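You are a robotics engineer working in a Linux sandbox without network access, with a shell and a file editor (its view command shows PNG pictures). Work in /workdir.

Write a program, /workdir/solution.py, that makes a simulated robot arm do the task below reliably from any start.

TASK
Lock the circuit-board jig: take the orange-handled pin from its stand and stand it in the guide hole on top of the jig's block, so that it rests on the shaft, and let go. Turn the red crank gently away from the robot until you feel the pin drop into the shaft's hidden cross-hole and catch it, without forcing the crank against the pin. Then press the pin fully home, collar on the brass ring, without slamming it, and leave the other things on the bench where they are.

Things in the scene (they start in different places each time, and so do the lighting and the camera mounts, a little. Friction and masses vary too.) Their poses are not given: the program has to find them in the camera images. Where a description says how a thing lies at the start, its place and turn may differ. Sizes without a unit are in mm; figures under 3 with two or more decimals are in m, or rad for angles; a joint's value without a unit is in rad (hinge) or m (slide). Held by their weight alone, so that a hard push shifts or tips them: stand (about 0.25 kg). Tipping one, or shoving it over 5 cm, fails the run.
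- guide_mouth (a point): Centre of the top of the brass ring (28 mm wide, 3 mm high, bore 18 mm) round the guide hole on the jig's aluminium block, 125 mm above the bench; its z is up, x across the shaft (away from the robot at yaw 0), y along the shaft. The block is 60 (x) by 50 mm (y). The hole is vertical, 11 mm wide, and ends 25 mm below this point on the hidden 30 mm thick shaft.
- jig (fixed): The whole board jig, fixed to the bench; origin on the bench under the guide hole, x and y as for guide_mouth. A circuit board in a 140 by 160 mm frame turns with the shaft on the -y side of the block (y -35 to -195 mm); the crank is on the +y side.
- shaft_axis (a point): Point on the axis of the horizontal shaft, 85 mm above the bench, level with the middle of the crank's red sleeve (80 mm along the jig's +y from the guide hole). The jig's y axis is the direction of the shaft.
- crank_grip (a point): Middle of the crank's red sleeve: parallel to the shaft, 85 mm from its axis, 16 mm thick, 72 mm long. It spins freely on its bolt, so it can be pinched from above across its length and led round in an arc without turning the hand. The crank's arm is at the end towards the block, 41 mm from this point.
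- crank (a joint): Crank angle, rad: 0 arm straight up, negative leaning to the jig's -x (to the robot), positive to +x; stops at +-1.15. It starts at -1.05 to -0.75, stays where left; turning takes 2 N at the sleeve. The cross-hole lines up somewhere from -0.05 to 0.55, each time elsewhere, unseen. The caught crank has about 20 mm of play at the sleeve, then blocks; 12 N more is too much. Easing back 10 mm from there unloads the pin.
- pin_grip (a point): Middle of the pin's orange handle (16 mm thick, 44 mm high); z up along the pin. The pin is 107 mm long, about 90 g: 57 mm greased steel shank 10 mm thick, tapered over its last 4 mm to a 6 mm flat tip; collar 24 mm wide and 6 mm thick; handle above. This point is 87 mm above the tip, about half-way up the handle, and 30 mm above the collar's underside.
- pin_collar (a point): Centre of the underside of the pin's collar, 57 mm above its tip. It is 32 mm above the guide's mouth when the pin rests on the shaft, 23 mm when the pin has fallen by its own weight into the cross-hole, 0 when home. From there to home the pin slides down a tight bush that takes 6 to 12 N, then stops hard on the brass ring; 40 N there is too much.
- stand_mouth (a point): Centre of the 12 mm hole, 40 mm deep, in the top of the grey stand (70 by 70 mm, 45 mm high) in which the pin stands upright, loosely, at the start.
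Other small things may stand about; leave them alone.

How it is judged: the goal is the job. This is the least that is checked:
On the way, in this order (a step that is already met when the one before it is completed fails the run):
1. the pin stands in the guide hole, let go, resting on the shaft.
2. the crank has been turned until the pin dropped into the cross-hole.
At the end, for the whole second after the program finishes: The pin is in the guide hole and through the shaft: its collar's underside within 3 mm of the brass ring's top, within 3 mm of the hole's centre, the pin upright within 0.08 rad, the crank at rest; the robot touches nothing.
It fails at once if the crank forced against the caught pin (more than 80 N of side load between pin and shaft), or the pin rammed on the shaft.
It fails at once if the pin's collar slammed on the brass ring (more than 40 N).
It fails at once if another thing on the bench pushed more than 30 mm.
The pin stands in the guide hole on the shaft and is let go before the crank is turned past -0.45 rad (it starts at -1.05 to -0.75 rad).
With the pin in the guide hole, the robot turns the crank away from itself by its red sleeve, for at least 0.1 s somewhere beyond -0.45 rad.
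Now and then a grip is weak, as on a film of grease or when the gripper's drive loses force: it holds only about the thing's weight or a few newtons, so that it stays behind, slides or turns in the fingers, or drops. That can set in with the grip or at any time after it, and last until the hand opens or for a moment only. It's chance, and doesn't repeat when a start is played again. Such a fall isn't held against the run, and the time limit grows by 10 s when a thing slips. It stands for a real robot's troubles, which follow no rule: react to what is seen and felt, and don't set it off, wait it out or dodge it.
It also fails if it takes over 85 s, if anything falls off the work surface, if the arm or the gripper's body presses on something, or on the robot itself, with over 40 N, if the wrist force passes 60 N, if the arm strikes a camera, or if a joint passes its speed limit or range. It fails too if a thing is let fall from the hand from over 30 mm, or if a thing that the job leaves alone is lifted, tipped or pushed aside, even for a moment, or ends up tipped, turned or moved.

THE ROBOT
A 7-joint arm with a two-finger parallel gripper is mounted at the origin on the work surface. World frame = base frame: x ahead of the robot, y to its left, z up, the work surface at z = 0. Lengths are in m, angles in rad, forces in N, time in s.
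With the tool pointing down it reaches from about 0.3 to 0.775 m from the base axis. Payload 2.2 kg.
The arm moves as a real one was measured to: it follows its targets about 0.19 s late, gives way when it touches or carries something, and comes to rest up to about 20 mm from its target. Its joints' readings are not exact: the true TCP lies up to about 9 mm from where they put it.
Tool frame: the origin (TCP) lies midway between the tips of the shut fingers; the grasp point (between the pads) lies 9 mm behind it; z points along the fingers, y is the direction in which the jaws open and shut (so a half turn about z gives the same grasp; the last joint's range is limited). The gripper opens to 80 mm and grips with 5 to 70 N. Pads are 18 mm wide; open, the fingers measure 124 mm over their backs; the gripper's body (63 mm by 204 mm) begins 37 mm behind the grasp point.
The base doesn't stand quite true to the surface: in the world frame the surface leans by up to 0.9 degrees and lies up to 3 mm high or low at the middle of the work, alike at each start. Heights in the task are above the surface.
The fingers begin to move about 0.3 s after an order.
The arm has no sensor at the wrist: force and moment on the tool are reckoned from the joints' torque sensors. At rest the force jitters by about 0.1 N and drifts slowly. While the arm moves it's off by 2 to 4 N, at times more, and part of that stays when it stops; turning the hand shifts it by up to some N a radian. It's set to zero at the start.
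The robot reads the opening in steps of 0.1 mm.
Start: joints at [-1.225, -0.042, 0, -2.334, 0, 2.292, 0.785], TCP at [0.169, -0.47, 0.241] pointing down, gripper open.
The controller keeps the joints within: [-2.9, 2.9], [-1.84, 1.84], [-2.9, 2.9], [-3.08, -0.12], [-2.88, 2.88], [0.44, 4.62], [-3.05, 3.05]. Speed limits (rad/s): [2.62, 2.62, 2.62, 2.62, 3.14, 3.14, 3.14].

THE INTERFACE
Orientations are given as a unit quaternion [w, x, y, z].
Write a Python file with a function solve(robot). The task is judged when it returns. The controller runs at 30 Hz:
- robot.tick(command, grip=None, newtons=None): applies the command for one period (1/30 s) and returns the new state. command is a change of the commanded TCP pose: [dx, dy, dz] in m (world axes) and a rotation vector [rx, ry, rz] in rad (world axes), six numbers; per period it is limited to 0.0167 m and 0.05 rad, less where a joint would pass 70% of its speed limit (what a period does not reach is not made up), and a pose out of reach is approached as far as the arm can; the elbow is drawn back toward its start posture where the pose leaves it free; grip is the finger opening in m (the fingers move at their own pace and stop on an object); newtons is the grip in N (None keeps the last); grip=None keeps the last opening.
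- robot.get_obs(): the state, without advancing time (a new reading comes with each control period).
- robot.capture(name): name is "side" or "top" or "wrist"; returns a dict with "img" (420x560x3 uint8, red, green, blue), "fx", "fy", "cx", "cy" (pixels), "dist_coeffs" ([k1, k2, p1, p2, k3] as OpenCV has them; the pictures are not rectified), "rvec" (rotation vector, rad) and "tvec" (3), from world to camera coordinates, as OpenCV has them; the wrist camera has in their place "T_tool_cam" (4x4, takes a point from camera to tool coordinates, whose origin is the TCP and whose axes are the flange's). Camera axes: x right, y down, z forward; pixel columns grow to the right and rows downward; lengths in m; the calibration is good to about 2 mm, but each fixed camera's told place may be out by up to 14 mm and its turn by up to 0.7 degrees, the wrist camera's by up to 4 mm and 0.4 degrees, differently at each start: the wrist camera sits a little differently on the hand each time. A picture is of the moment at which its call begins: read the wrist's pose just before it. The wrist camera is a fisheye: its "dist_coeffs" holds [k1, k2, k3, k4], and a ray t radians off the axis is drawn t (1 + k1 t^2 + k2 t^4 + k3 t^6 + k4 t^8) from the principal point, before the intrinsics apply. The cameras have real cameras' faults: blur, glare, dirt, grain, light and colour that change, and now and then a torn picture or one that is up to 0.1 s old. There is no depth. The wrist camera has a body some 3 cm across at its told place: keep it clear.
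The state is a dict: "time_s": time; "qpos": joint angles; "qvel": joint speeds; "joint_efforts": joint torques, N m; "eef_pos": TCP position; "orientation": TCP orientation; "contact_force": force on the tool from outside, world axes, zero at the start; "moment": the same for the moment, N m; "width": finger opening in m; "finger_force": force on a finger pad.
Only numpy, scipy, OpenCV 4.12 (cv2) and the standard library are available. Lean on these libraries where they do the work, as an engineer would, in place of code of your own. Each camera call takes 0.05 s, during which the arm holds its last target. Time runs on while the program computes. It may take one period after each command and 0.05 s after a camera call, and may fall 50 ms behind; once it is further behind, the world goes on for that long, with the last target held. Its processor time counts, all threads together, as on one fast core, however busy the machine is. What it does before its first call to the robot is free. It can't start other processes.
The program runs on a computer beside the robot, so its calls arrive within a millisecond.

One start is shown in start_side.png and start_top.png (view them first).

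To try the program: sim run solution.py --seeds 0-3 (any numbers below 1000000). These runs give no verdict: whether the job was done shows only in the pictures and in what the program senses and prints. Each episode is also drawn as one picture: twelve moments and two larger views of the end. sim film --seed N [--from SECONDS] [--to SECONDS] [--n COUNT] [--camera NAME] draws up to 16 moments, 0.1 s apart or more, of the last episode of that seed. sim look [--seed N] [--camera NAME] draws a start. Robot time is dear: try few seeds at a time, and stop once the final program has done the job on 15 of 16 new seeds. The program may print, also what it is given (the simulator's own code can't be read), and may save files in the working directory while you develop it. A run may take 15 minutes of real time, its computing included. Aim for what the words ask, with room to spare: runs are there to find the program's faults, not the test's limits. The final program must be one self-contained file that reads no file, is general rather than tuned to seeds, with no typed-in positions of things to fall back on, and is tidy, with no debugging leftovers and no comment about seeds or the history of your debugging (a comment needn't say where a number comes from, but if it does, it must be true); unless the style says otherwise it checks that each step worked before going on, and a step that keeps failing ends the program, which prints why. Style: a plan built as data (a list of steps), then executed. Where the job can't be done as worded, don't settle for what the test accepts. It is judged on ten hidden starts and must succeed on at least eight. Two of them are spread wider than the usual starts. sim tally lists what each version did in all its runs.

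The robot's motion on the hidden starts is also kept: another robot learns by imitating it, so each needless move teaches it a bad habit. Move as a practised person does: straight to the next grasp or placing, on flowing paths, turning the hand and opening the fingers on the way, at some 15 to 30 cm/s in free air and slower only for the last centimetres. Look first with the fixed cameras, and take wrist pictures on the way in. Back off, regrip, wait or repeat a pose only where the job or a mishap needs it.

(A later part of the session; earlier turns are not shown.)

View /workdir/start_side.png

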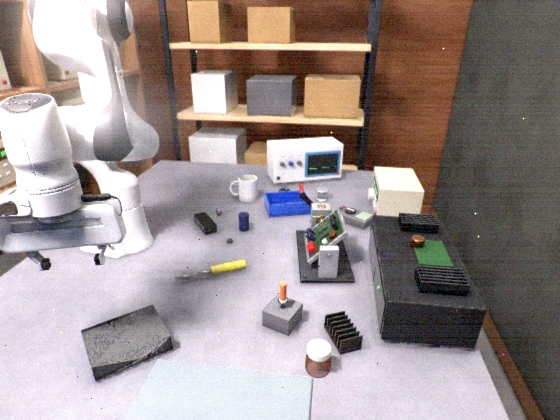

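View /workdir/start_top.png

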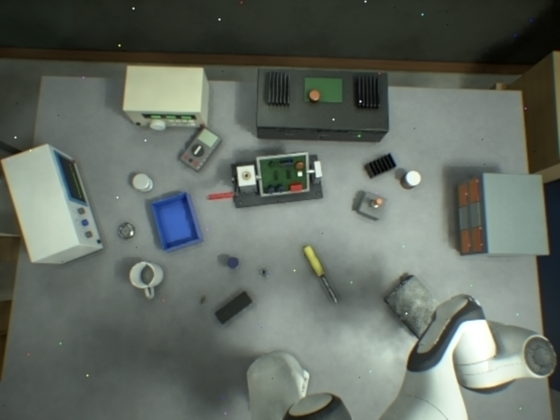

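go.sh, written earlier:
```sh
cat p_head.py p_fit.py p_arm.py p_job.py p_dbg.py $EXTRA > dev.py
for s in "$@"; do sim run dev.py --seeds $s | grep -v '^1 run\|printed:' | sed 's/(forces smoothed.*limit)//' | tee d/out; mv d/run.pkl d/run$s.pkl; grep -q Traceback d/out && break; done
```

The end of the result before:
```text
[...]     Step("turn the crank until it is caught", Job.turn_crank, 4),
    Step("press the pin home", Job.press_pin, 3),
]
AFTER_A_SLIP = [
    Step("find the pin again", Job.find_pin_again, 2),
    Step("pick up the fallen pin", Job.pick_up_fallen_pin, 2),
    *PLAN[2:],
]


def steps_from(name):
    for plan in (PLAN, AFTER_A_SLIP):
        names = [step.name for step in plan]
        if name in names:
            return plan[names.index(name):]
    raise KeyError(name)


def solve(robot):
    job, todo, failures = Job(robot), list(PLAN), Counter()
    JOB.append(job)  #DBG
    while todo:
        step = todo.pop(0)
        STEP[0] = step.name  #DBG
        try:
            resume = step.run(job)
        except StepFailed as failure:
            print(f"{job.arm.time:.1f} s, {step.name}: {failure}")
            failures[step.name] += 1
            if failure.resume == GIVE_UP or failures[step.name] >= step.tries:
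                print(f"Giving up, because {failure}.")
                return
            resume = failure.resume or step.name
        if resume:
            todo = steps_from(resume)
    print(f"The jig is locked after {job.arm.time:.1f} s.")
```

```bash
cd /workdir && python3 - <<'E'
s=open('p_head.py').read()
doc='''"""Lock the circuit-board jig: stand the pin in its guide, turn the crank until it catches, press the pin home.

The fixed cameras give rough places, the wrist camera refines them on the way in, and contact is
judged by the wrist force. The plan is the list of steps at the end of the file.
"""
'''
s=doc+s
s=s.replace("RING_R, BORE_R, HOLE_R = 0.014, 0.009, 0.0055","RING_R, HOLE_R = 0.014, 0.0055")
s=s.replace("SWELL_SD = 0.0003\n","SWELL_SD = 0.0003                                  # how far blur may swell or shrink an outline\n")
open('p_head.py','w').write(s)
E
grep -n BORE_R p_*.py; bash go.sh 143 132 150
```

```text
seed 143: ran (30.28 s, 0.5 s of it while the program computed)
  peaks : {'wrist_N': 13.49, 'joint_speed': 0.4}
    cands [(0.7, [0.383, -0.391], 's'), (0.7, [0.383, -0.391], 's'), (0.26, [0.534, 0.516], 't')]
    mount [ 0.6 -0.9 -3.7] 0.96
    entry [-0.1 -0.5 -3.5] depth 20.0 off [  0.4  -1.1 -20.2] [-1.1 -2.9  6.8] hold [ 0.5 -0.2 -5.7] [ 0.039 -0.002 -0.999]
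    crank -1.028 -1.011 [-0.7  0.3  0.3]
    caught 0.794 rise 3.7 push 5.2 True
    eased 12.6
    travel 22.6 stop -1.0 gap 10.7 sliding 10.6
    22.6 s, press the pin home: the pin stopped short of the brass ring
    travel 22.2 stop -0.6 gap 9.2 sliding 3.5
    25.8 s, press the pin home: the pin stopped short of the brass ring
    travel 22.2 stop -0.6 gap 11.3 sliding 0.1
    28.9 s, press the pin home: the pin stopped short of the brass ring
    Giving up, because the pin stopped short of the brass ring.
seed 143 drawn, picture: /workdir/pics/film_53_143.png
seed 132: ran (23.45 s, 0.43 s of it while the program computed)
  peaks : {'wrist_N': 16.45, 'joint_speed': 0.29}
    cands [(1.46, [0.522, 0.219], 't'), (0.16, [0.601, -0.464], 's'), (0.29, [0.615, -0.423], 't')]
    mount [-0.5 -1.7  1. ] 0.66
    entry [-0.3 -0.6 -3.2] depth 23.8 off [  0.7  -0.1 -23.8] [-1.3 -1.1  5. ] hold [-0.3 -0.2 -7.6] [ 0.005  0.001 -1.   ]
    crank -0.852 -0.847 [ 1.2 -0.4 -0.2]
    caught 0.599 rise 3.7 push 4.6 True
    eased 13.1
    travel 22.4 stop 2.8 gap 3.4 sliding 7.9
    The jig is locked after 22.1 s.
seed 132 drawn, picture: /workdir/pics/film_54_132.png
seed 150: ran (27.51 s, 0.46 s of it while the program computed)
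  peaks : {'wrist_N': 13.96, 'joint_speed': 0.39}
    cands [(1.65, [0.486, 0.408], 't'), (0.44, [0.485, 0.417], 's'), (0.22, [0.243, 0.444], 't')]
    mount [ 0.6 -1.1 -2.8] 0.89
    entry [ 3.8  0.7 -2.7] depth 2.7 off [ 4.   0.8 -2.7] [-0.8 -0.3  7.5] hold [-0.3 -0.7 -7.3] [ 0.005 -0.003 -1.   ]
    10.7 s, stand the pin in the guide: the pin did not go down the guide hole
    entry [-2.4 -0.4 -2.7] depth 2.9 off [-2.3 -0.4 -2.8] [-2.4  2.1  8.1] hold [-0.3 -0.7 -7.5] [ 0.014 -0.003 -1.   ]
    12.3 s, stand the pin in the guide: the pin did not go down the guide hole
    entry [-2.1 -0.4 -2.4] depth 24.4 off [  0.    0.1 -24.6] [ 1.4 -1.6  4.5] hold [-0.3 -0.6 -7.4] [ 0.022 -0.004 -1.   ]
    crank -0.848 -0.841 [-1.1  0.4  0.6]
    caught 0.643 rise 3.6 push 6.7 True
    eased 14.7
    travel 22.4 stop 1.1 gap 3.6 sliding 6.7
    The jig is locked after 26.2 s.
seed 150 drawn, picture: /workdir/pics/film_55_150.png
```

```bash
cd /workdir && cat lg.py sh.py; python3 lg.py 150 2 carry stand | tail -110; python3 sh.py 150 | tail -70
```

```bash
cd /workdir && python3 sh.py 143 | tail -60
```

```text
import pickle,sys,numpy as np
from scipy.spatial.transform import Rotation as Ro
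np.set_printoptions(suppress=True,linewidth=200)
L,S,j=pickle.load(open(f'd/run{sys.argv[1]}.pkl','rb'))
for n,a,s,o in [l for l in L if any(l[0].startswith(k) for k in sys.argv[3:])][::int(sys.argv[2])]:
    R=Ro.from_quat(o['orientation'],scalar_first=True).as_matrix()
    print(n[:6],'%.2f'%o['time_s'],(o['eef_pos']*1e3).round(1),'aim',((a-o['eef_pos'])*1e3).round(1),'miss',((o['due'][:3]-o['eef_pos'])*1e3).round(1),'tr',((s-a)*1e3).round(0),'F',o['contact_force'].round(1),(R[:2,2]*1e3).round(),'w%.1f f%.0f'%(o['width']*1e3,o['finger_force']))
exec(open('p_head.py').read()+open('p_fit.py').read())
import pickle,sys
np.set_printoptions(suppress=True,linewidth=200)
L,S,j=pickle.load(open(f'd/run{sys.argv[1]}.pkl','rb'))
idx=[int(a) for a in sys.argv[2:]]
I=[]
for i,(n,o,c,sp,fits) in enumerate(S):
    v=View(c,(Rotation.from_quat(o['orientation'],scalar_first=True).as_matrix(),o['eef_pos']),o.get('mount',0))
    if not idx: print(i,n,'%.2f v%.2f'%(o['time_s'],sp),(o['eef_pos']*1e3).round(),*[f'| {m[:5]} {(p*1e3).round(1)} {s:.2f}' if m!='pin_edges' else f'| held {((p-v.tool[1])@v.tool[0]*1e3).round(1)} {(R[:,2]@v.tool[0]).round(3)[:2]} {s:.2f}' for m,p,R,s in fits])
    if i in idx:
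        k=4;im=cv2.resize(c['img'][170:320,190:330,::-1],None,fx=k,fy=k,interpolation=cv2.INTER_CUBIC)
        im=np.clip(im*(230/np.percentile(im,99)),0,255).astype('u1')
        for m,p,R,s in fits:
            for f,pts,nn in globals()[m](v.eye,p,R):
                for u in (v.project(pts)-[190,170]+.5)*k: cv2.circle(im,(int(u[0]),int(u[1])),1,(0,255,0),-1)
        cv2.putText(im,f'{i} {n}',(5,20),0,.7,(0,255,255),2);I.append(im)
if idx:
    while len(I)%3:I.append(0*I[0])
    cv2.imwrite('a.png',np.vstack([np.hstack(I[i:i+3]) for i in range(0,len(I),3)]))
carry  6.22 [497.3 415.9  83.7] aim [-0.2 -0.2  3.2] miss [-0.2 -0.2  1. ] tr [-2.  2.  1.] F [-5.1 -3.1  2.7] [0. 0.] w15.0 f45
carry  6.29 [497.3 416.1  83.8] aim [-0.2 -0.4  6.2] miss [-0.2 -0.4  1.5] tr [-2.  1.  2.] F [-5.2 -2.8  1.3] [0. 0.] w15.0 f45
carry  6.41 [497.2 416.3  84. ] aim [-0.  -0.6 11.5] miss [-0.  -0.6  3.7] tr [-1.  1.  5.] F [-5.  -2.2 -1.6] [0. 1.] w15.0 f45
carry  6.47 [497.3 416.5  84.4] aim [-0.1 -0.7 15.2] miss [-0.1 -0.7  5.6] tr [-2.  1.  9.] F [-5.3 -2.8 -2.4] [-0.  2.] w15.0 f45
carry  6.54 [498.  416.8  86.6] aim [-0.9 -1.  17.8] miss [-0.9 -1.   6.5] tr [-3. -0. 11.] F [-6.1 -3.1 -3.7] [2. 5.] w15.0 f45
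carry  6.66 [500.1 417.8  94.8] aim [-2.9 -2.1 17.9] miss [-2.9 -2.1  4.5] tr [-6. -2.  9.] F [-6.  -2.2 -2.6] [ 8. 10.] w15.0 f45
carry  6.72 [499.8 417.9 100.6] aim [-2.6 -2.1 18.5] miss [-2.6 -2.1  3.2] tr [-6. -3.  9.] F [-6.  -2.8 -4. ] [7. 8.] w15.0 f45
carry  6.79 [499.  417.6 106.8] aim [-1.8 -1.9 19.5] miss [-1.8 -1.9  2.2] tr [-4. -2. 10.] F [-5.  -2.1 -4.1] [4. 5.] w15.0 f45
carry  6.91 [499.5 418.1 118.9] aim [-2.3 -2.4 19.9] miss [-2.3 -2.4 -0.1] tr [-7. -4.  8.] F [-4.1 -1.1 -1.4] [7. 6.] w15.0 f45
carry  6.97 [499.5 417.9 125.6] aim [-2.3 -2.2 23.1] miss [-2.3 -2.2  0.1] tr [-8. -5. 10.] F [-3.2 -2.1 -1.4] [8. 6.] w15.0 f45
carry  7.04 [498.2 416.6 132.2] aim [-1.  -0.9 27.3] miss [-1.  -0.9  1.2] tr [-6. -3. 12.] F [-4.3 -1.8 -2.2] [1. 1.] w15.0 f45
carry  7.16 [497.6 415.7 147.8] aim [-0.5  0.  31. ] miss [-0.5  0.   0.6] tr [-7. -3. 10.] F [-4.9 -2.7 -0.6] [ 1. -0.] w15.0 f45
carry  7.22 [497.9 415.9 158. ] aim [-0.7 -0.1 35.5] miss [-0.7 -0.1  0.6] tr [-8. -4. 11.] F [-3.7 -3.3 -2.4] [5. 2.] w15.0 f45
carry  7.29 [496.5 414.9 169.2] aim [ 0.7  0.8 41.1] miss [0.7 0.8 1.4] tr [-6. -2. 13.] F [-4.  -4.5 -2.6] [ 1. -2.] w15.0 f45
carry  7.41 [495.5 413.9 193.6] aim [ 2.   0.9 39.3] miss [ 1.7  1.7 -0.7] tr [-4. -1.  9.] F [-3.  -3.3 -1.8] [-4. -6.] w15.0 f45
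carry  7.47 [496.6 414.8 208.8] aim [ 2.3 -4.7 32.7] miss [ 0.7  0.4 -2.4] tr [-6. -3.  8.] F [-3.4 -2.9 -2.6] [ 3. -1.] w15.0 f45
carry  7.54 [497.1 414.6 223.3] aim [  4.6 -13.5  25.8] miss [ 0.7 -0.9 -4. ] tr [-6. -5.  6.] F [-3.7 -1.2 -1.1] [5. 1.] w15.0 f45
carry  7.66 [497.5 407.5 242.4] aim [ 11.2 -28.6  15.9] miss [ 2.5 -0.7 -4.6] tr [-1. -2.  4.] F [-5.2 -2.2 -0.7] [ 0. -5.] w15.0 f45
carry  7.72 [500.9 401.6 249.7] aim [ 13.1 -40.   12.6] miss [ 1.6 -2.9 -3.5] tr [-2. -6.  6.] F [-6.1 -1.8 -1. ] [ 3. -4.] w15.0 f45
carry  7.79 [507.5 392.5 255.3] aim [ 12.1 -48.5   9.6] miss [-1.4 -5.1 -2.1] tr [ -8. -11.   6.] F [-6.2 -1.9 -0. ] [8. 0.] w15.0 f45
carry  7.91 [519.4 362.9 260.8] aim [  8.4 -45.4   6.3] miss [-6.1  1.1  0.6] tr [-13.   1.   8.] F [-4.8 -3.9 -1.8] [-1. -5.] w15.0 f45
carry  7.97 [525.3 344.6 263. ] aim [  8.1 -44.8   4.8] miss [-7.   3.8  1.4] tr [-15.   2.   8.] F [-3.3 -4.2 -1.8] [-4. -6.] w15.0 f45
carry  8.04 [529.  327.9 265.3] aim [  9.9 -45.9   2.8] miss [-5.5  3.6  1.2] tr [-13.  -0.   7.] F [-2.8 -2.5 -1.4] [-7. -6.] w15.0 f45
carry  8.16 [533.7 300.  268.9] aim [ 13.6 -44.6  -0.9] miss [-1.2  2.6 -0.7] tr [-10.  -0.   5.] F [-1.6 -3.7 -2.1] [-9. -9.] w15.0 f45
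carry  8.22 [536.5 285.3 270.2] aim [ 16.4 -47.7  -2.5] miss [ 1.3  0.4 -1.7] tr [-7. -3.  3.] F [-6.  -2.5 -0.9] [-11.  -9.] w15.0 f45
carry  8.29 [540.8 269.4 270.3] aim [ 17.5 -49.4  -3.2] miss [ 2.4 -1.  -1.8] tr [-7. -5.  4.] F [-4.9 -1.4 -0.4] [-10.  -7.] w15.0 f45
carry  8.41 [551.9 235.3 268. ] aim [ 14.5 -41.2  -2.7] miss [ 0.2  4.4 -0.2] tr [-12.   7.   6.] F [-2.3 -3.8 -1.2] [-8. -5.] w15.0 f45
carry  8.47 [557.3 217.1 266.4] aim [ 13.6 -37.5  -2.7] miss [-0.   6.1  0.7] tr [-11.   8.   7.] F [-4.8 -3.2  0. ] [-9. -5.] w15.0 f45
carry  8.54 [561.6 202.5 265.3] aim [ 13.1 -35.   -3.6] miss [0.7 4.7 0.7] tr [-9.  5.  6.] F [-5.6 -3.6 -0.6] [-9. -4.] w15.0 f45
carry  8.66 [568.1 181.9 263.9] aim [ 16.5 -27.1  -6.2] miss [ 2.1  1.4 -0.2] tr [-8.  3.  5.] F [-5.1 -3.7 -0.1] [-4. -1.] w15.0 f45
carry  8.72 [571.1 171.6 263. ] aim [ 19.4 -22.5  -9.8] miss [ 4.1  0.2 -1.3] tr [-4.  2.  3.] F [-5.9 -2.6 -1.2] [-3. -1.] w15.0 f45
carry  8.79 [574.3 161.8 262.1] aim [ 18.9 -13.3 -15.8] miss [ 6.   0.7 -3.3] tr [-0.  4.  0.] F [-5.9 -3.1 -1.4] [-3. -0.] w15.0 f45
carry  8.91 [581.4 149.2 256.6] aim [ 13.1  -0.4 -19. ] miss [ 6.4  3.  -4.3] tr [ 0.  9. -1.] F [-4.2 -3.8 -2.5] [5. 4.] w15.0 f45
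carry  8.97 [584.  146.4 250.4] aim [ 11.3   2.5 -17.5] miss [ 7.   2.9 -2.8] tr [3. 9. 0.] F [-3.6 -3.8 -1.3] [4. 4.] w15.0 f45
carry  9.04 [585.5 147.  242.9] aim [ 10.3   2.  -14.1] miss [ 7.7  0.9 -0.4] tr [7. 6. 3.] F [-5.3 -3.1 -1.6] [-2.  1.] w15.0 f45
carry  9.16 [590.9 149.7 231.8] aim [ 5.1 -0.7 -7.8] miss [ 4.5 -2.3  2.7] tr [4. 2. 5.] F [-4.7 -2.3 -2.6] [-0.  1.] w15.0 f45
carry  9.22 [593.4 150.2 227.6] aim [ 2.7 -1.1 -6.1] miss [ 2.6 -2.5  2.9] tr [4. 3. 5.] F [-3.1 -2.4 -2.9] [1. 0.] w15.0 f45
carry  9.29 [594.1 150.1 224.5] aim [ 2.1 -1.  -5.3] miss [ 2.2 -2.1  2.4] tr [6. 4. 4.] F [-4.3 -2.7 -2.6] [-3. -1.] w15.0 f45
stand  9.41 [595.1 150.2 221.5] aim [ 0.9 -1.1 -3.6] miss [ 1.3 -1.6  0.6] tr [7. 3. 3.] F [-4.2 -2.7 -2. ] [-1. -1.] w15.0 f45
stand  9.47 [596.  150.4 220.5] aim [ 0.  -1.3 -4.9] miss [ 0.4 -1.5 -0.4] tr [6. 2. 2.] F [-4.2 -2.7 -2.2] [ 2. -1.] w15.0 f45
stand  9.59 [595.9 149.8 218.2] aim [ 1.1 -0.7 -6.6] miss [ 0.5 -0.7 -1.2] tr [8. 3. 2.] F [-4.2 -3.2 -2.1] [-2. -2.] w15.0 f45
stand  9.66 [596.3 149.4 216.7] aim [ 0.7 -0.3 -7.4] miss [ 0.2 -0.3 -1.5] tr [8. 3. 2.] F [-4.1 -3.2 -1.4] [-2. -2.] w15.0 f45
stand  9.72 [597.6 149.2 214.8] aim [-0.6 -0.2 -7.8] miss [-1.  -0.1 -1.6] tr [5. 3. 1.] F [-4.6 -3.6 -1.5] [ 2. -2.] w15.0 f45
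stand  9.84 [598.1 148.8 210. ] aim [-1.6  0.3 -5.2] miss [-1.3  0.3 -0.3] tr [6. 3. 3.] F [-5.5 -3.4 -1.3] [ 0. -3.] w15.0 f45
stand  9.91 [597.8 148.7 207.4] aim [-1.4  0.4 -4.2] miss [-1.1  0.4  0.4] tr [6. 3. 3.] F [-5.2 -3.6 -2.1] [-3. -4.] w15.0 f45
stand  9.97 [598.6 149.1 205.8] aim [-2.2  0.  -4.6] miss [-2.  -0.   0.2] tr [4. 2. 2.] F [-4.8 -3.2 -1.5] [-0. -3.] w15.0 f45
stand  10.09 [599.4 149.7 203.8] aim [-3.1 -0.5 -6.6] miss [-2.8 -0.5 -0.9] tr [2. 2. 2.] F [-4.9 -3.3 -1.1] [ 2. -2.] w15.0 f45
stand  10.16 [599.2 149.6 202.9] aim [-2.9 -0.4 -8. ] miss [-2.8 -0.5 -1.9] tr [2. 2. 2.] F [-4.7 -3.3  2.6] [ 0. -2.] w15.0 f45
stand  10.22 [599.5 149.7 202.9] aim [ -3.2  -0.5 -10.3] miss [-3.1 -0.5 -4. ] tr [0. 2. 2.] F [-4.8 -3.4  3.6] [ 2. -1.] w15.0 f45
stand  10.34 [600.  149.9 202.9] aim [-3.6 -0.8 -0. ] miss [-3.6 -0.8 -0. ] tr [1. 2. 2.] F [-5.4 -3.5  5.5] [5. 0.] w15.0 f45
stand  10.46 [600.  149.9 203.1] aim [-3.7 -0.7  4. ] miss [-3.7 -0.7 -0. ] tr [-3.  1.  1.] F [-5.1 -3.   1.8] [5. 0.] w15.0 f45
stand  10.53 [600.  149.8 203.3] aim [-3.7 -0.6  7.7] miss [-3.7 -0.6  0.9] tr [-4.  1.  3.] F [-4.8 -3.2  0.6] [5. 1.] w15.0 f45
stand  10.59 [600.1 149.9 203.5] aim [-3.7 -0.8 10.8] miss [-3.7 -0.8  2.6] tr [-5.  1.  6.] F [-4.9 -3.1 -1.3] [5. 1.] w15.0 f45
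stand  10.66 [600.2 150.2 204.4] aim [-3.9 -1.  12.2] miss [-3.9 -1.   4.2] tr [-7. -0.  8.] F [-5.1 -3.6 -2.1] [7. 2.] w15.0 f45
stand  10.72 [600.1 150.4 206.6] aim [-3.5  0.8  7.8] miss [-3.8 -1.1  4.3] tr [-8. -1.  3.] F [-4.7 -3.8 -1.7] [8. 2.] w15.0 f45
stand  10.84 [599.  150.7 210.9] aim [-2.4  1.  -0.5] miss [-2.5 -0.6  2.3] tr [-8.  0.  4.] F [-5.  -4.6 -0.2] [7. 3.] w15.0 f45
stand  10.91 [598.4 151.3 211.5] aim [-1.8  0.3 -2.2] miss [-1.9 -0.7  1.6] tr [-8. -1.  5.] F [-5.5 -4.6 -0.1] [7. 4.] w15.0 f45
stand  10.97 [597.6 151.9 210.9] aim [-1.  -0.3 -2. ] miss [-1.1 -0.9  1.5] tr [-8. -1.  6.] F [-5.7 -4.6 -0.4] [5. 4.] w15.0 f45
stand  11.09 [596.1 152.  209.3] aim [ 0.5 -0.3 -3. ] miss [ 0.4 -0.5  1.2] tr [-7. -1.  7.] F [-6.4 -3.1 -1. ] [2. 3.] w15.0 f45
stand  11.16 [595.9 151.7 209. ] aim [ 0.7 -0.  -4.6] miss [ 0.7 -0.1  0.2] tr [-7. -0.  6.] F [-6.7 -3.4 -0.9] [1. 3.] w15.0 f45
stand  11.22 [595.7 151.5 208.7] aim [ 0.9  0.2 -6.6] miss [ 0.9  0.2 -1.1] tr [-7. -0.  4.] F [-6.4 -3.4 -0.6] [1. 3.] w15.0 f45
stand  11.34 [594.1 151.3 206.9] aim [ 2.4  0.4 -7.6] miss [ 2.5  0.4 -2.4] tr [-4. -0.  3.] F [-6.  -3.2 -0.3] [-3.  2.] w15.0 f45
stand  11.41 [592.9 151.2 205.2] aim [ 3.6  0.5 -6.6] miss [ 3.7  0.6 -2.5] tr [-2.  0.  5.] F [-5.4 -2.9 -0.3] [-7.  1.] w15.0 f45
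stand  11.47 [592.4 151.1 203.7] aim [ 4.1  0.6 -6.5] miss [ 4.1  0.6 -2.6] tr [-1.  0.  5.] F [-5.2 -2.7 -0.6] [-9.  0.] w15.0 f45
stand  11.59 [592.5 150.8 203.2] aim [ 3.9  0.9 -9.6] miss [ 4.   0.9 -4.7] tr [0. 1. 5.] F [-5.7 -2.5  1.8] [-10.   0.] w15.0 f45
stand  11.66 [592.6 150.8 203.2] aim [  3.9   1.  -11.8] miss [ 3.9  0.9 -6.3] tr [1. 1. 5.] F [-6.1 -2.3  1.7] [-9.  0.] w15.0 f45
stand  11.72 [592.9 151.  203.1] aim [  3.6   0.8 -14. ] miss [ 3.6  0.7 -8.1] tr [2. 1. 5.] F [-6.5 -2.3  3.5] [-8.  1.] w15.0 f45
stand  11.84 [594.  151.4 202.8] aim [  2.5   0.7 -17.8] miss [  2.5   0.4 -11.3] tr [2. 1. 5.] F [-7.2 -2.3  5.7] [-3.  2.] w15.0 f45
stand  11.91 [594.3 151.4 202.7] aim [  2.2   0.6 -20. ] miss [  2.2   0.4 -13.3] tr [2. 1. 5.] F [-7.1 -2.3  6.3] [-2.  2.] w15.0 f45
stand  11.97 [594.5 151.5 202.5] aim [2.  0.6 0.1] miss [2.  0.6 0.1] tr [2. 1. 0.] F [-7.7 -2.1  7.7] [-1.  2.] w15.0 f45
stand  12.09 [595.  151.6 202.7] aim [1.5 0.5 4.1] miss [1.5 0.5 0.1] tr [4. 2. 5.] F [-6.9 -2.4  0.8] [0. 3.] w15.0 f45
stand  12.16 [595.5 151.5 203.3] aim [1.  0.6 7.5] miss [1.  0.6 0.7] tr [4. 2. 7.] F [-6.9 -1.8 -1.4] [1. 3.] w15.0 f45
stand  12.22 [596.8 152.  204.7] aim [-0.3  0.1  9.4] miss [-0.3  0.1  1.1] tr [2. 1. 7.] F [-8.2 -2.5 -2. ] [5. 4.] w15.0 f45
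stand  12.29 [598.5 152.8 207. ] aim [-1.9 -0.8  9.5] miss [-1.9 -0.8  1.3] tr [0. 0. 7.] F [-7.6 -1.8 -2.1] [8. 5.] w15.0 f45
stand  12.36 [599.3 153.3 209.4] aim [-3.  -3.3  4.9] miss [-2.8 -1.4  1.3] tr [-1. -0.  7.] F [-6.5 -1.4 -2.1] [7. 4.] w15.0 f45
stand  12.47 [599.7 152.9 212.3] aim [-3.7 -4.8 -2. ] miss [-3.3 -1.9  0.7] tr [-1. -1.  7.] F [-6.5 -1.6 -0.2] [5. 3.] w15.0 f45
stand  12.54 [600.1 151.9 212.7] aim [-4.1 -4.4 -4.2] miss [-3.8 -1.8  0.2] tr [-3. -1.  7.] F [-6.7 -1.5 -0.2] [6. 2.] w15.0 f45
stand  12.61 [600.1 150.5 212.4] aim [-4.1 -3.  -4.6] miss [-3.9 -1.2 -0.4] tr [-4. -1.  6.] F [-6.1 -1.6 -0.9] [5. 1.] w15.0 f45
stand  12.72 [599.1 148.3 210.8] aim [-3.2 -0.8 -3.4] miss [-3.  -0.2 -0.7] tr [-5. -0.  6.] F [-6.1 -2.7 -0.8] [ 2. -0.] w15.0 f45
stand  12.79 [598.2 147.9 209.7] aim [-2.2 -0.4 -2.3] miss [-2.2 -0.1 -0.6] tr [-4. -1.  6.] F [-6.  -2.9 -0.6] [-1. -1.] w15.0 f45
stand  12.86 [597.4 147.9 208.9] aim [-1.5 -0.4 -2. ] miss [-1.4 -0.4 -0.6] tr [-4. -2.  6.] F [-5.8 -3.2 -0.7] [-3. -2.] w15.0 f45
stand  12.97 [596.7 147.9 208.1] aim [-0.8 -0.4 -4.3] miss [-0.8 -0.5 -1.1] tr [-5. -2.  5.] F [-5.7 -3.2 -0.2] [-4. -2.] w15.0 f45
stand  13.04 [596.3 147.7 207.6] aim [-0.4 -0.2 -5.9] miss [-0.4 -0.3 -1.5] tr [-5. -1.  4.] F [-5.9 -3.2 -0.1] [-5. -3.] w15.0 f45
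stand  13.11 [595.4 147.3 206.5] aim [ 0.5  0.2 -7.1] miss [ 0.5  0.1 -1.9] tr [-4. -1.  5.] F [-5.  -2.9 -0.3] [-8. -3.] w15.0 f45
stand  13.22 [593.3 146.8 203.9] aim [ 2.6  0.7 -8.5] miss [ 2.5  0.6 -2.2] tr [-1. -0.  5.] F [-4.3 -2.7 -0.6] [-12.  -4.] w15.0 f45
stand  13.29 [593.3 146.9 203.1] aim [  2.6   0.6 -10.1] miss [ 2.6  0.5 -3.4] tr [-1. -1.  5.] F [-5.2 -2.4  1.7] [-9. -4.] w15.0 f45
stand  13.36 [594.2 147.3 203. ] aim [  1.7   0.3 -12.3] miss [ 1.7  0.2 -5.6] tr [-3. -1.  5.] F [-4.  -1.3  0.1] [-4. -3.] w15.0 f45
stand  13.47 [594.4 147.4 200.6] aim [  1.5   0.2 -14. ] miss [ 1.5  0.2 -7.1] tr [-1. -1.  5.] F [-2.8 -1.  -0. ] [-3. -2.] w15.0 f45
stand  13.54 [595.1 147.6 199. ] aim [  0.8  -0.  -14.7] miss [ 0.8 -0.1 -7.9] tr [-2. -1.  5.] F [-3.7 -1.5 -0. ] [-0. -1.] w15.0 f45
stand  13.61 [595.4 147.8 196.7] aim [  0.5  -0.2 -13.8] miss [ 0.5 -0.3 -7.9] tr [-1. -1.  5.] F [-3.5 -2.4 -0.1] [ 1. -1.] w15.0 f45
stand  13.72 [595.4 147.9 191.3] aim [  0.5  -0.3 -11. ] miss [ 0.5 -0.3 -6.2] tr [-1. -1.  5.] F [-4.2 -3.5 -1. ] [ 1. -1.] w15.0 f45
stand  13.79 [595.5 147.9 188.7] aim [ 0.4 -0.3 -9.9] miss [ 0.4 -0.3 -5.4] tr [-1. -1.  5.] F [-5.  -3.2 -0.5] [ 0. -2.] w15.0 f45
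stand  13.86 [595.5 147.9 186.6] aim [ 0.4 -0.3 -9.3] miss [ 0.4 -0.3 -5.1] tr [-1. -1.  5.] F [-4.7 -3.3 -0.5] [ 0. -2.] w15.0 f45
stand  13.97 [595.5 148.  183.8] aim [ 0.3 -0.4 -9. ] miss [ 0.3 -0.4 -5. ] tr [-1. -1.  5.] F [-3.7 -3.6 -0. ] [-0. -2.] w15.0 f45
stand  14.04 [595.6 148.  182.6] aim [ 0.3 -0.4 -9.3] miss [ 0.3 -0.4 -5.2] tr [-1. -1.  5.] F [-3.4 -3.5  0.4] [-0. -2.] w15.0 f45
stand  14.11 [595.6 148.  181.4] aim [ 0.3 -0.4 -9.6] miss [ 0.3 -0.4 -5.5] tr [-1. -1.  5.] F [-3.4 -3.2 -0.1] [-0. -2.] w15.0 f45
stand  14.22 [595.8 148.1 181. ] aim [ 0.1 -0.5 -0. ] miss [ 0.1 -0.5 -0. ] tr [-1. -1.  5.] F [-4.7 -3.5  3.8] [ 1. -1.] w15.0 f45
stand  14.34 [595.8 148.1 181.2] aim [ 0.  -0.5 -0.2] miss [ 0.  -0.5 -0.2] tr [-1. -1.  5.] F [-4.8 -3.7  1.2] [ 1. -1.] w15.0 f45
stand  14.41 [595.9 148.  181.2] aim [ 0.  -0.5 -0.2] miss [ 0.  -0.5 -0.2] tr [-1. -1.  5.] F [-4.9 -3.9  1.2] [ 1. -1.] w15.0 f45
stand  14.47 [595.9 148.  181.2] aim [ 0.  -0.4 -0.2] miss [ 0.  -0.4 -0.2] tr [-1. -1.  5.] F [-4.6 -3.7  1.4] [ 1. -1.] w15.0 f45
stand  14.54 [595.9 148.  181.2] aim [ 0.  -0.4 -0.2] miss [ 0.  -0.4 -0.2] tr [-1. -1.  5.] F [-4.6 -3.8  1.4] [ 1. -1.] w15.0 f45
stand  14.61 [595.9 148.  181.2] aim [ 0.  -0.4 -0.2] miss [ 0.  -0.4 -0.2] tr [-1. -1.  5.] F [-4.5 -3.7  1.5] [ 1. -1.] w16.3 f0
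stand  14.68 [595.9 147.9 181.2] aim [-0.  -0.3 -0.2] miss [-0.  -0.3 -0.2] tr [-1. -1.  5.] F [-4.5 -3.9  1.4] [ 1. -1.] w21.2 f0
stand  14.74 [595.9 147.7 181.2] aim [-0.1 -0.1 -0.2] miss [-0.1 -0.1 -0.2] tr [-1. -1.  5.] F [-4.4 -4.   1.3] [ 1. -1.] w27.5 f0
0 take the pin 0.64 v0.00 [ 169. -470.  237.]
1 take the pin 0.89 v0.06 [ 171. -468.  235.]
2 take the pin 1.14 v0.26 [ 191. -428.  235.]
3 take the pin 1.39 v0.31 [ 210. -360.  242.]
4 take the pin 3.64 v0.33 [421. 226. 234.] | handl [495.  420.1  91.7] 1.00
5 take the pin 3.89 v0.28 [446. 288. 228.] | handl [496.8 418.2  94.2] 1.00
6 take the pin 4.14 v0.27 [471. 360. 222.] | handl [498.3 417.8  95.3] 0.94
7 take the pin 4.39 v0.21 [494. 412. 202.] | handl [497.7 414.2  91.1] 0.88
8 take the pin 4.64 v0.19 [500. 419. 157.] | handl [497.1 414.1  90.6] 0.85
9 take the pin 4.89 v0.10 [501. 420. 123.] | handl [496.2 412.4  88.7] 0.96
10 take the pin 5.14 v0.06 [499. 417. 103.] | handl [495.8 411.7  88. ] 0.83
11 take the pin 5.39 v0.05 [498. 416.  92.] | handl [495.8 411.8  87.7] 0.98
12 take the pin 6.14 v0.00 [497. 416.  84.] | held [-0.3 -0.2 -8.2] [ 0.013 -0.001] 0.56
13 carry the pin 6.29 v0.00 [497. 416.  84.] | held [-0.4 -0.1 -7.4] [ 0.016 -0.001] 0.49
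14 carry the pin 6.54 v0.03 [498. 417.  87.] | held [-0.4 -0.6 -6.9] [ 0.015 -0.   ] 0.60
15 carry the pin 6.79 v0.09 [499. 418. 107.] | held [-0.4 -0.4 -8.1] [0.019 0.   ] 0.61
16 carry the pin 7.04 v0.10 [498. 417. 132.] | held [-0.3 -0.5 -8.2] [ 0.024 -0.   ] 0.59
17 carry the pin 7.29 v0.17 [497. 415. 169.] | held [-0.3 -0.4 -7.9] [ 0.017 -0.001] 0.67
18 carry the pin 7.54 v0.22 [497. 415. 223.] | held [-0.3 -0.4 -7.4] [ 0.014 -0.002] 0.71
19 carry the pin 7.79 v0.19 [507. 393. 255.] | held [-0.3 -0.3 -7.6] [ 0.008 -0.002] 0.73
20 carry the pin 8.04 v0.26 [529. 328. 265.] | held [-0.3 -0.3 -7.7] [ 0.005 -0.002] 0.76
21 carry the pin 8.29 v0.25 [541. 269. 270.] | held [-0.3 -0.6 -7.2] [ 0.008 -0.003] 0.61
22 carry the pin 8.54 v0.23 [562. 203. 265.] | held [-0.2  0.1 -8.6] [-0.002 -0.001] 0.78 | block [596.8 148.9 127.1] 1.00 | sleev [538.3 232.8 139.9] 0.98
23 carry the pin 8.79 v0.16 [574. 162. 262.] | held [-0.3 -0.7 -8.5] [-0.001 -0.003] 0.58 | block [596.  148.6 127.2] 1.00 | sleev [536.5 233.3 136.6] 0.98
24 carry the pin 9.04 v0.11 [586. 147. 243.] | held [-0.3 -0.8 -6.5] [ 0.011 -0.005] 0.54 | block [595.8 148.5 126.8] 1.00 | sleev [536.3 233.6 138.3] 0.98
25 carry the pin 9.29 v0.05 [594. 150. 225.] | held [-0.3 -0.7 -6.9] [ 0.001 -0.003] 0.58 | block [595.7 148.3 126.6] 1.00 | sleev [535.9 233.7 138.5] 0.92
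26 stand the pin in the guide 9.47 v0.02 [596. 150. 221.] | held [-0.3 -0.6 -7. ] [-0.001 -0.004] 0.62 | block [597.  148.5 125.2] 1.00
27 stand the pin in the guide 9.72 v0.03 [598. 149. 215.] | held [-0.3 -0.7 -7.3] [ 0.005 -0.003] 0.63 | block [595.5 148.4 125.9] 1.00
28 stand the pin in the guide 9.97 v0.03 [599. 149. 206.] | held [-0.3 -0.7 -7.3] [ 0.01  -0.002] 0.65 | block [595.5 148.3 125.6] 1.00
29 stand the pin in the guide 10.22 v0.00 [600. 150. 203.] | held [-0.3 -0.7 -8.6] [ 0.005 -0.003] 0.70
30 stand the pin in the guide 10.34 v0.00 [600. 150. 203.] | held [-0.3 -0.7 -9. ] [ 0.006 -0.003] 0.69
31 stand the pin in the guide 10.76 v0.04 [600. 150. 208.] | held [-0.3 -0.6 -7.7] [ 0.003 -0.005] 0.68 | block [595.5 148.3 125.6] 1.00
32 stand the pin in the guide 11.01 v0.02 [597. 152. 210.] | held [-0.3 -0.7 -7.5] [ 0.014 -0.002] 0.73 | block [595.7 148.5 126. ] 0.98
33 stand the pin in the guide 11.26 v0.01 [595. 151. 208.] | held [-0.3 -0.4 -7.8] [ 0.014 -0.004] 0.65 | block [595.6 148.4 125.9] 0.98
34 stand the pin in the guide 11.51 v0.02 [592. 151. 203.] | held [-0.3 -0.6 -7.5] [ 0.015 -0.004] 0.71
35 stand the pin in the guide 11.76 v0.01 [593. 151. 203.] | held [-0.3 -0.7 -7.1] [ 0.015 -0.003] 0.72
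36 stand the pin in the guide 11.97 v0.00 [595. 151. 203.] | held [-0.3 -0.5 -7.1] [ 0.018 -0.003] 0.68
37 stand the pin in the guide 12.39 v0.04 [599. 153. 211.] | held [-0.3 -0.6 -8.2] [ 0.005 -0.005] 0.76 | block [595.7 148.4 125.9] 1.00
38 stand the pin in the guide 12.64 v0.02 [600. 150. 212.] | held [-0.3 -0.8 -7. ] [ 0.011 -0.004] 0.64 | block [595.6 148.3 125.8] 1.00
39 stand the pin in the guide 12.89 v0.01 [597. 148. 209.] | held [-0.3 -0.8 -6.8] [ 0.022 -0.003] 0.61 | block [595.6 148.2 125.8] 1.00
40 stand the pin in the guide 13.14 v0.03 [595. 147. 206.] | held [-0.3 -0.7 -7.4] [ 0.017 -0.004] 0.72 | block [595.5 148.3 125.8] 0.98
41 stand the pin in the guide 13.39 v0.01 [594. 147. 203.] | held [-0.3 -0.6 -7.2] [ 0.02  -0.003] 0.69
42 stand the pin in the guide 13.64 v0.04 [595. 148. 195.] | held [-0.3 -0.5 -7.7] [ 0.022 -0.004] 0.80
43 stand the pin in the guide 13.89 v0.03 [596. 148. 186.] | held [-0.3 -0.5 -7.2] [ 0.024 -0.004] 0.74
44 stand the pin in the guide 14.14 v0.02 [596. 148. 181.] | held [-0.3 -0.5 -9.4] [ 0.027 -0.004] 0.65
45 stand the pin in the guide 14.22 v0.00 [596. 148. 181.] | held [ -0.3  -0.5 -10.2] [ 0.027 -0.004] 0.63
46 take the crank 14.84 v0.00 [596. 148. 181.] | sleev [535.1 234.1 138.9] 0.96
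47 take the crank 15.09 v0.10 [594. 158. 182.] | sleev [535.1 234.6 139.1] 0.87
48 take the crank 15.34 v0.21 [581. 206. 183.] | sleev [536.2 233.  137.9] 0.91
49 take the crank 15.59 v0.13 [554. 228. 173.] | sleev [538.4 231.6 140.8] 0.92
50 take the crank 15.84 v0.06 [535. 233. 163.] | sleev [538.8 231.5 140.4] 0.92
51 take the crank 16.09 v0.05 [533. 231. 146.] | sleev [538.5 230.8 138.2] 0.83
52 press the pin home 25.88 v0.03 [593. 148. 227.] | handl [596.7 145.7 154.4] 0.75
53 press the pin home 25.99 v0.03 [595. 148. 231.] | handl [596.7 145.8 154.5] 0.85
54 press the pin home 26.11 v0.02 [594. 148. 232.] | handl [596.8 146.6 156.1] 0.87
```

```text
0 take the pin 0.68 v0.00 [ 169. -470.  237.]
1 take the pin 0.93 v0.07 [ 174. -470.  237.]
2 take the pin 1.18 v0.24 [ 212. -454.  237.]
3 take the pin 1.43 v0.19 [ 231. -447.  239.]
4 take the pin 1.68 v0.17 [ 258. -434.  242.] | handl [ 388.6 -370.6   93.3] 0.96
5 take the pin 1.93 v0.23 [ 279. -427.  242.] | handl [ 388.1 -372.    94.8] 0.67
6 take the pin 2.18 v0.17 [ 308. -409.  239.] | handl [ 384.8 -373.    96.2] 0.58
7 take the pin 2.43 v0.23 [ 330. -398.  237.] | handl [ 386.5 -373.3   98.4] 0.85
8 take the pin 2.68 v0.16 [ 352. -387.  232.] | handl [ 383.9 -377.5   88.7] 0.85
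9 take the pin 2.93 v0.20 [ 373. -376.  223.] | handl [ 382.5 -379.9   95.3] 0.71
10 take the pin 3.18 v0.20 [ 384. -375.  204.] | handl [ 384.2 -379.4   97.7] 0.67
11 take the pin 3.43 v0.23 [ 387. -376.  158.] | handl [ 385.3 -379.9   98.9] 0.65
12 take the pin 3.68 v0.08 [ 387. -376.  127.] | handl [ 387.2 -381.5   99.4] 0.58
13 take the pin 3.93 v0.06 [ 387. -375.  111.] | handl [ 387.7 -380.1  102.9] 0.60
14 take the pin 4.18 v0.02 [ 384. -378.  103.] | handl [ 387.5 -379.4   96.6] 0.81
15 take the pin 4.93 v0.01 [ 386. -377.   97.] | held [ 0.6 -0.2 -3.6] [ 0.011 -0.   ] 0.33
16 carry the pin 5.08 v0.00 [ 386. -377.   97.] | held [ 0.6 -0.5 -3.5] [ 0.007 -0.001] 0.49
17 carry the pin 5.33 v0.03 [ 387. -377.   99.] | held [ 0.5 -0.1 -3.9] [ 0.015 -0.   ] 0.38
18 carry the pin 5.58 v0.09 [ 389. -379.  118.] | held [ 0.5 -0.4 -4.3] [ 0.022 -0.001] 0.45
19 carry the pin 5.83 v0.11 [ 388. -377.  145.] | held [ 0.5 -0.3 -4.6] [ 0.022 -0.001] 0.54
20 carry the pin 6.08 v0.17 [ 386. -376.  181.] | held [ 0.5 -0.1 -5. ] [ 0.029 -0.001] 0.53
21 carry the pin 6.33 v0.19 [ 387. -376.  234.] | held [ 0.5 -0.  -4.9] [ 0.033 -0.001] 0.56
22 carry the pin 6.58 v0.24 [ 402. -343.  259.] | held [ 0.5  0.  -4.8] [ 0.029 -0.   ] 0.56
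23 carry the pin 6.83 v0.23 [ 418. -275.  268.] | held [ 0.5  0.3 -4.9] [ 0.026 -0.002] 0.51
24 carry the pin 7.08 v0.27 [ 430. -213.  272.] | held [ 0.5  0.1 -5. ] [ 0.029 -0.002] 0.60
25 carry the pin 7.33 v0.21 [ 447. -148.  272.] | held [ 0.6 -0.1 -5.8] [ 0.03  -0.002] 0.61 | block [504.4  55.2 124.5] 0.83
26 carry the pin 7.58 v0.26 [462. -87. 271.] | held [ 0.6  0.  -5.5] [ 0.026 -0.001] 0.59 | block [504.9  54.7 126.3] 0.96
27 carry the pin 7.83 v0.23 [473. -28. 270.] | held [ 0.5  0.4 -5.2] [ 0.031 -0.001] 0.57 | block [506.6  56.  127.6] 0.84 | sleev [424.4 133.8 120.2] 0.88
28 carry the pin 8.08 v0.19 [492.  28. 264.] | held [ 0.5 -0.  -5.5] [ 0.018 -0.003] 0.63 | block [507.7  55.1 124.2] 0.84 | sleev [425.4 127.1 122.9] 0.85
29 carry the pin 8.33 v0.10 [505.  54. 251.] | held [ 0.5 -0.1 -6. ] [ 0.039 -0.002] 0.59 | block [508.   55.9 125.4] 0.86 | sleev [425.3 127.4 123.3] 0.88
30 carry the pin 8.58 v0.06 [509.  57. 232.] | held [ 0.5 -0.1 -5.8] [ 0.049 -0.001] 0.69 | block [508.2  56.1 126. ] 0.86 | sleev [424.7 128.3 123.1] 0.88
31 stand the pin in the guide 8.80 v0.04 [510.  58. 224.] | held [ 0.5 -0.2 -6.3] [ 0.049 -0.002] 0.67 | block [508.3  56.4 126.7] 0.73
32 stand the pin in the guide 9.05 v0.03 [508.  57. 215.] | held [ 0.5  0.  -5.7] [ 0.039 -0.002] 0.70 | block [508.3  57.4 128.4] 0.54
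33 stand the pin in the guide 9.30 v0.04 [508.  58. 206.] | held [ 0.5 -0.4 -5.7] [ 0.031 -0.002] 0.61 | block [508.2  56.9 127.4] 0.65
34 stand the pin in the guide 9.55 v0.04 [508.  57. 198.] | held [ 0.5 -0.4 -5.3] [ 0.039 -0.002] 0.58
35 stand the pin in the guide 9.80 v0.04 [508.  57. 189.] | held [ 0.5 -0.3 -5.2] [ 0.044 -0.003] 0.68
36 stand the pin in the guide 9.95 v0.01 [508.  57. 186.] | held [ 0.6 -0.3 -6. ] [ 0.044 -0.002] 0.52
37 take the crank 10.57 v0.00 [508.  57. 185.] | sleev [424.9 128.5 125.2] 0.85
38 take the crank 10.82 v0.10 [507.  68. 185.] | sleev [425.4 129.2 126.1] 0.85
39 take the crank 11.07 v0.20 [487. 112. 180.] | sleev [428.3 129.1 129.9] 0.85
40 take the crank 11.32 v0.18 [442. 124. 181.] | sleev [429.8 130.  133.2] 0.92
41 take the crank 11.57 v0.10 [421. 128. 161.] | sleev [429.4 130.2 132.1] 0.90
42 take the crank 11.82 v0.09 [422. 127. 139.] | sleev [429.2 127.8 124.6] 0.90
43 take the crank 12.07 v0.03 [426. 127. 128.]
44 press the pin home 22.32 v0.04 [505.  56. 229.] | handl [509.1  50.3 153.6] 0.79
45 press the pin home 22.43 v0.03 [506.  56. 233.] | handl [509.1  51.8 155.9] 0.83
46 press the pin home 22.55 v0.01 [507.  56. 235.] | handl [508.9  50.5 155. ] 0.83
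47 press the pin home 25.47 v0.05 [506.  56. 229.] | handl [509.3  52.2 156.9] 0.79
48 press the pin home 25.58 v0.04 [509.  56. 234.] | handl [509.1  51.8 155.7] 0.92
49 press the pin home 25.70 v0.02 [507.  55. 234.] | handl [509.1  51.2 154.9] 0.79
50 press the pin home 28.65 v0.05 [506.  55. 229.] | handl [509.1  51.3 155.8] 0.87
51 press the pin home 28.77 v0.04 [509.  56. 234.] | handl [509.1  48.8 152. ] 0.83
52 press the pin home 28.88 v0.02 [507.  55. 234.] | handl [509.1  50.3 154.4] 0.81
```

```bash
cd /workdir && python3 sh.py 143 9 13 14 30 33 45
```

View /workdir/a.png

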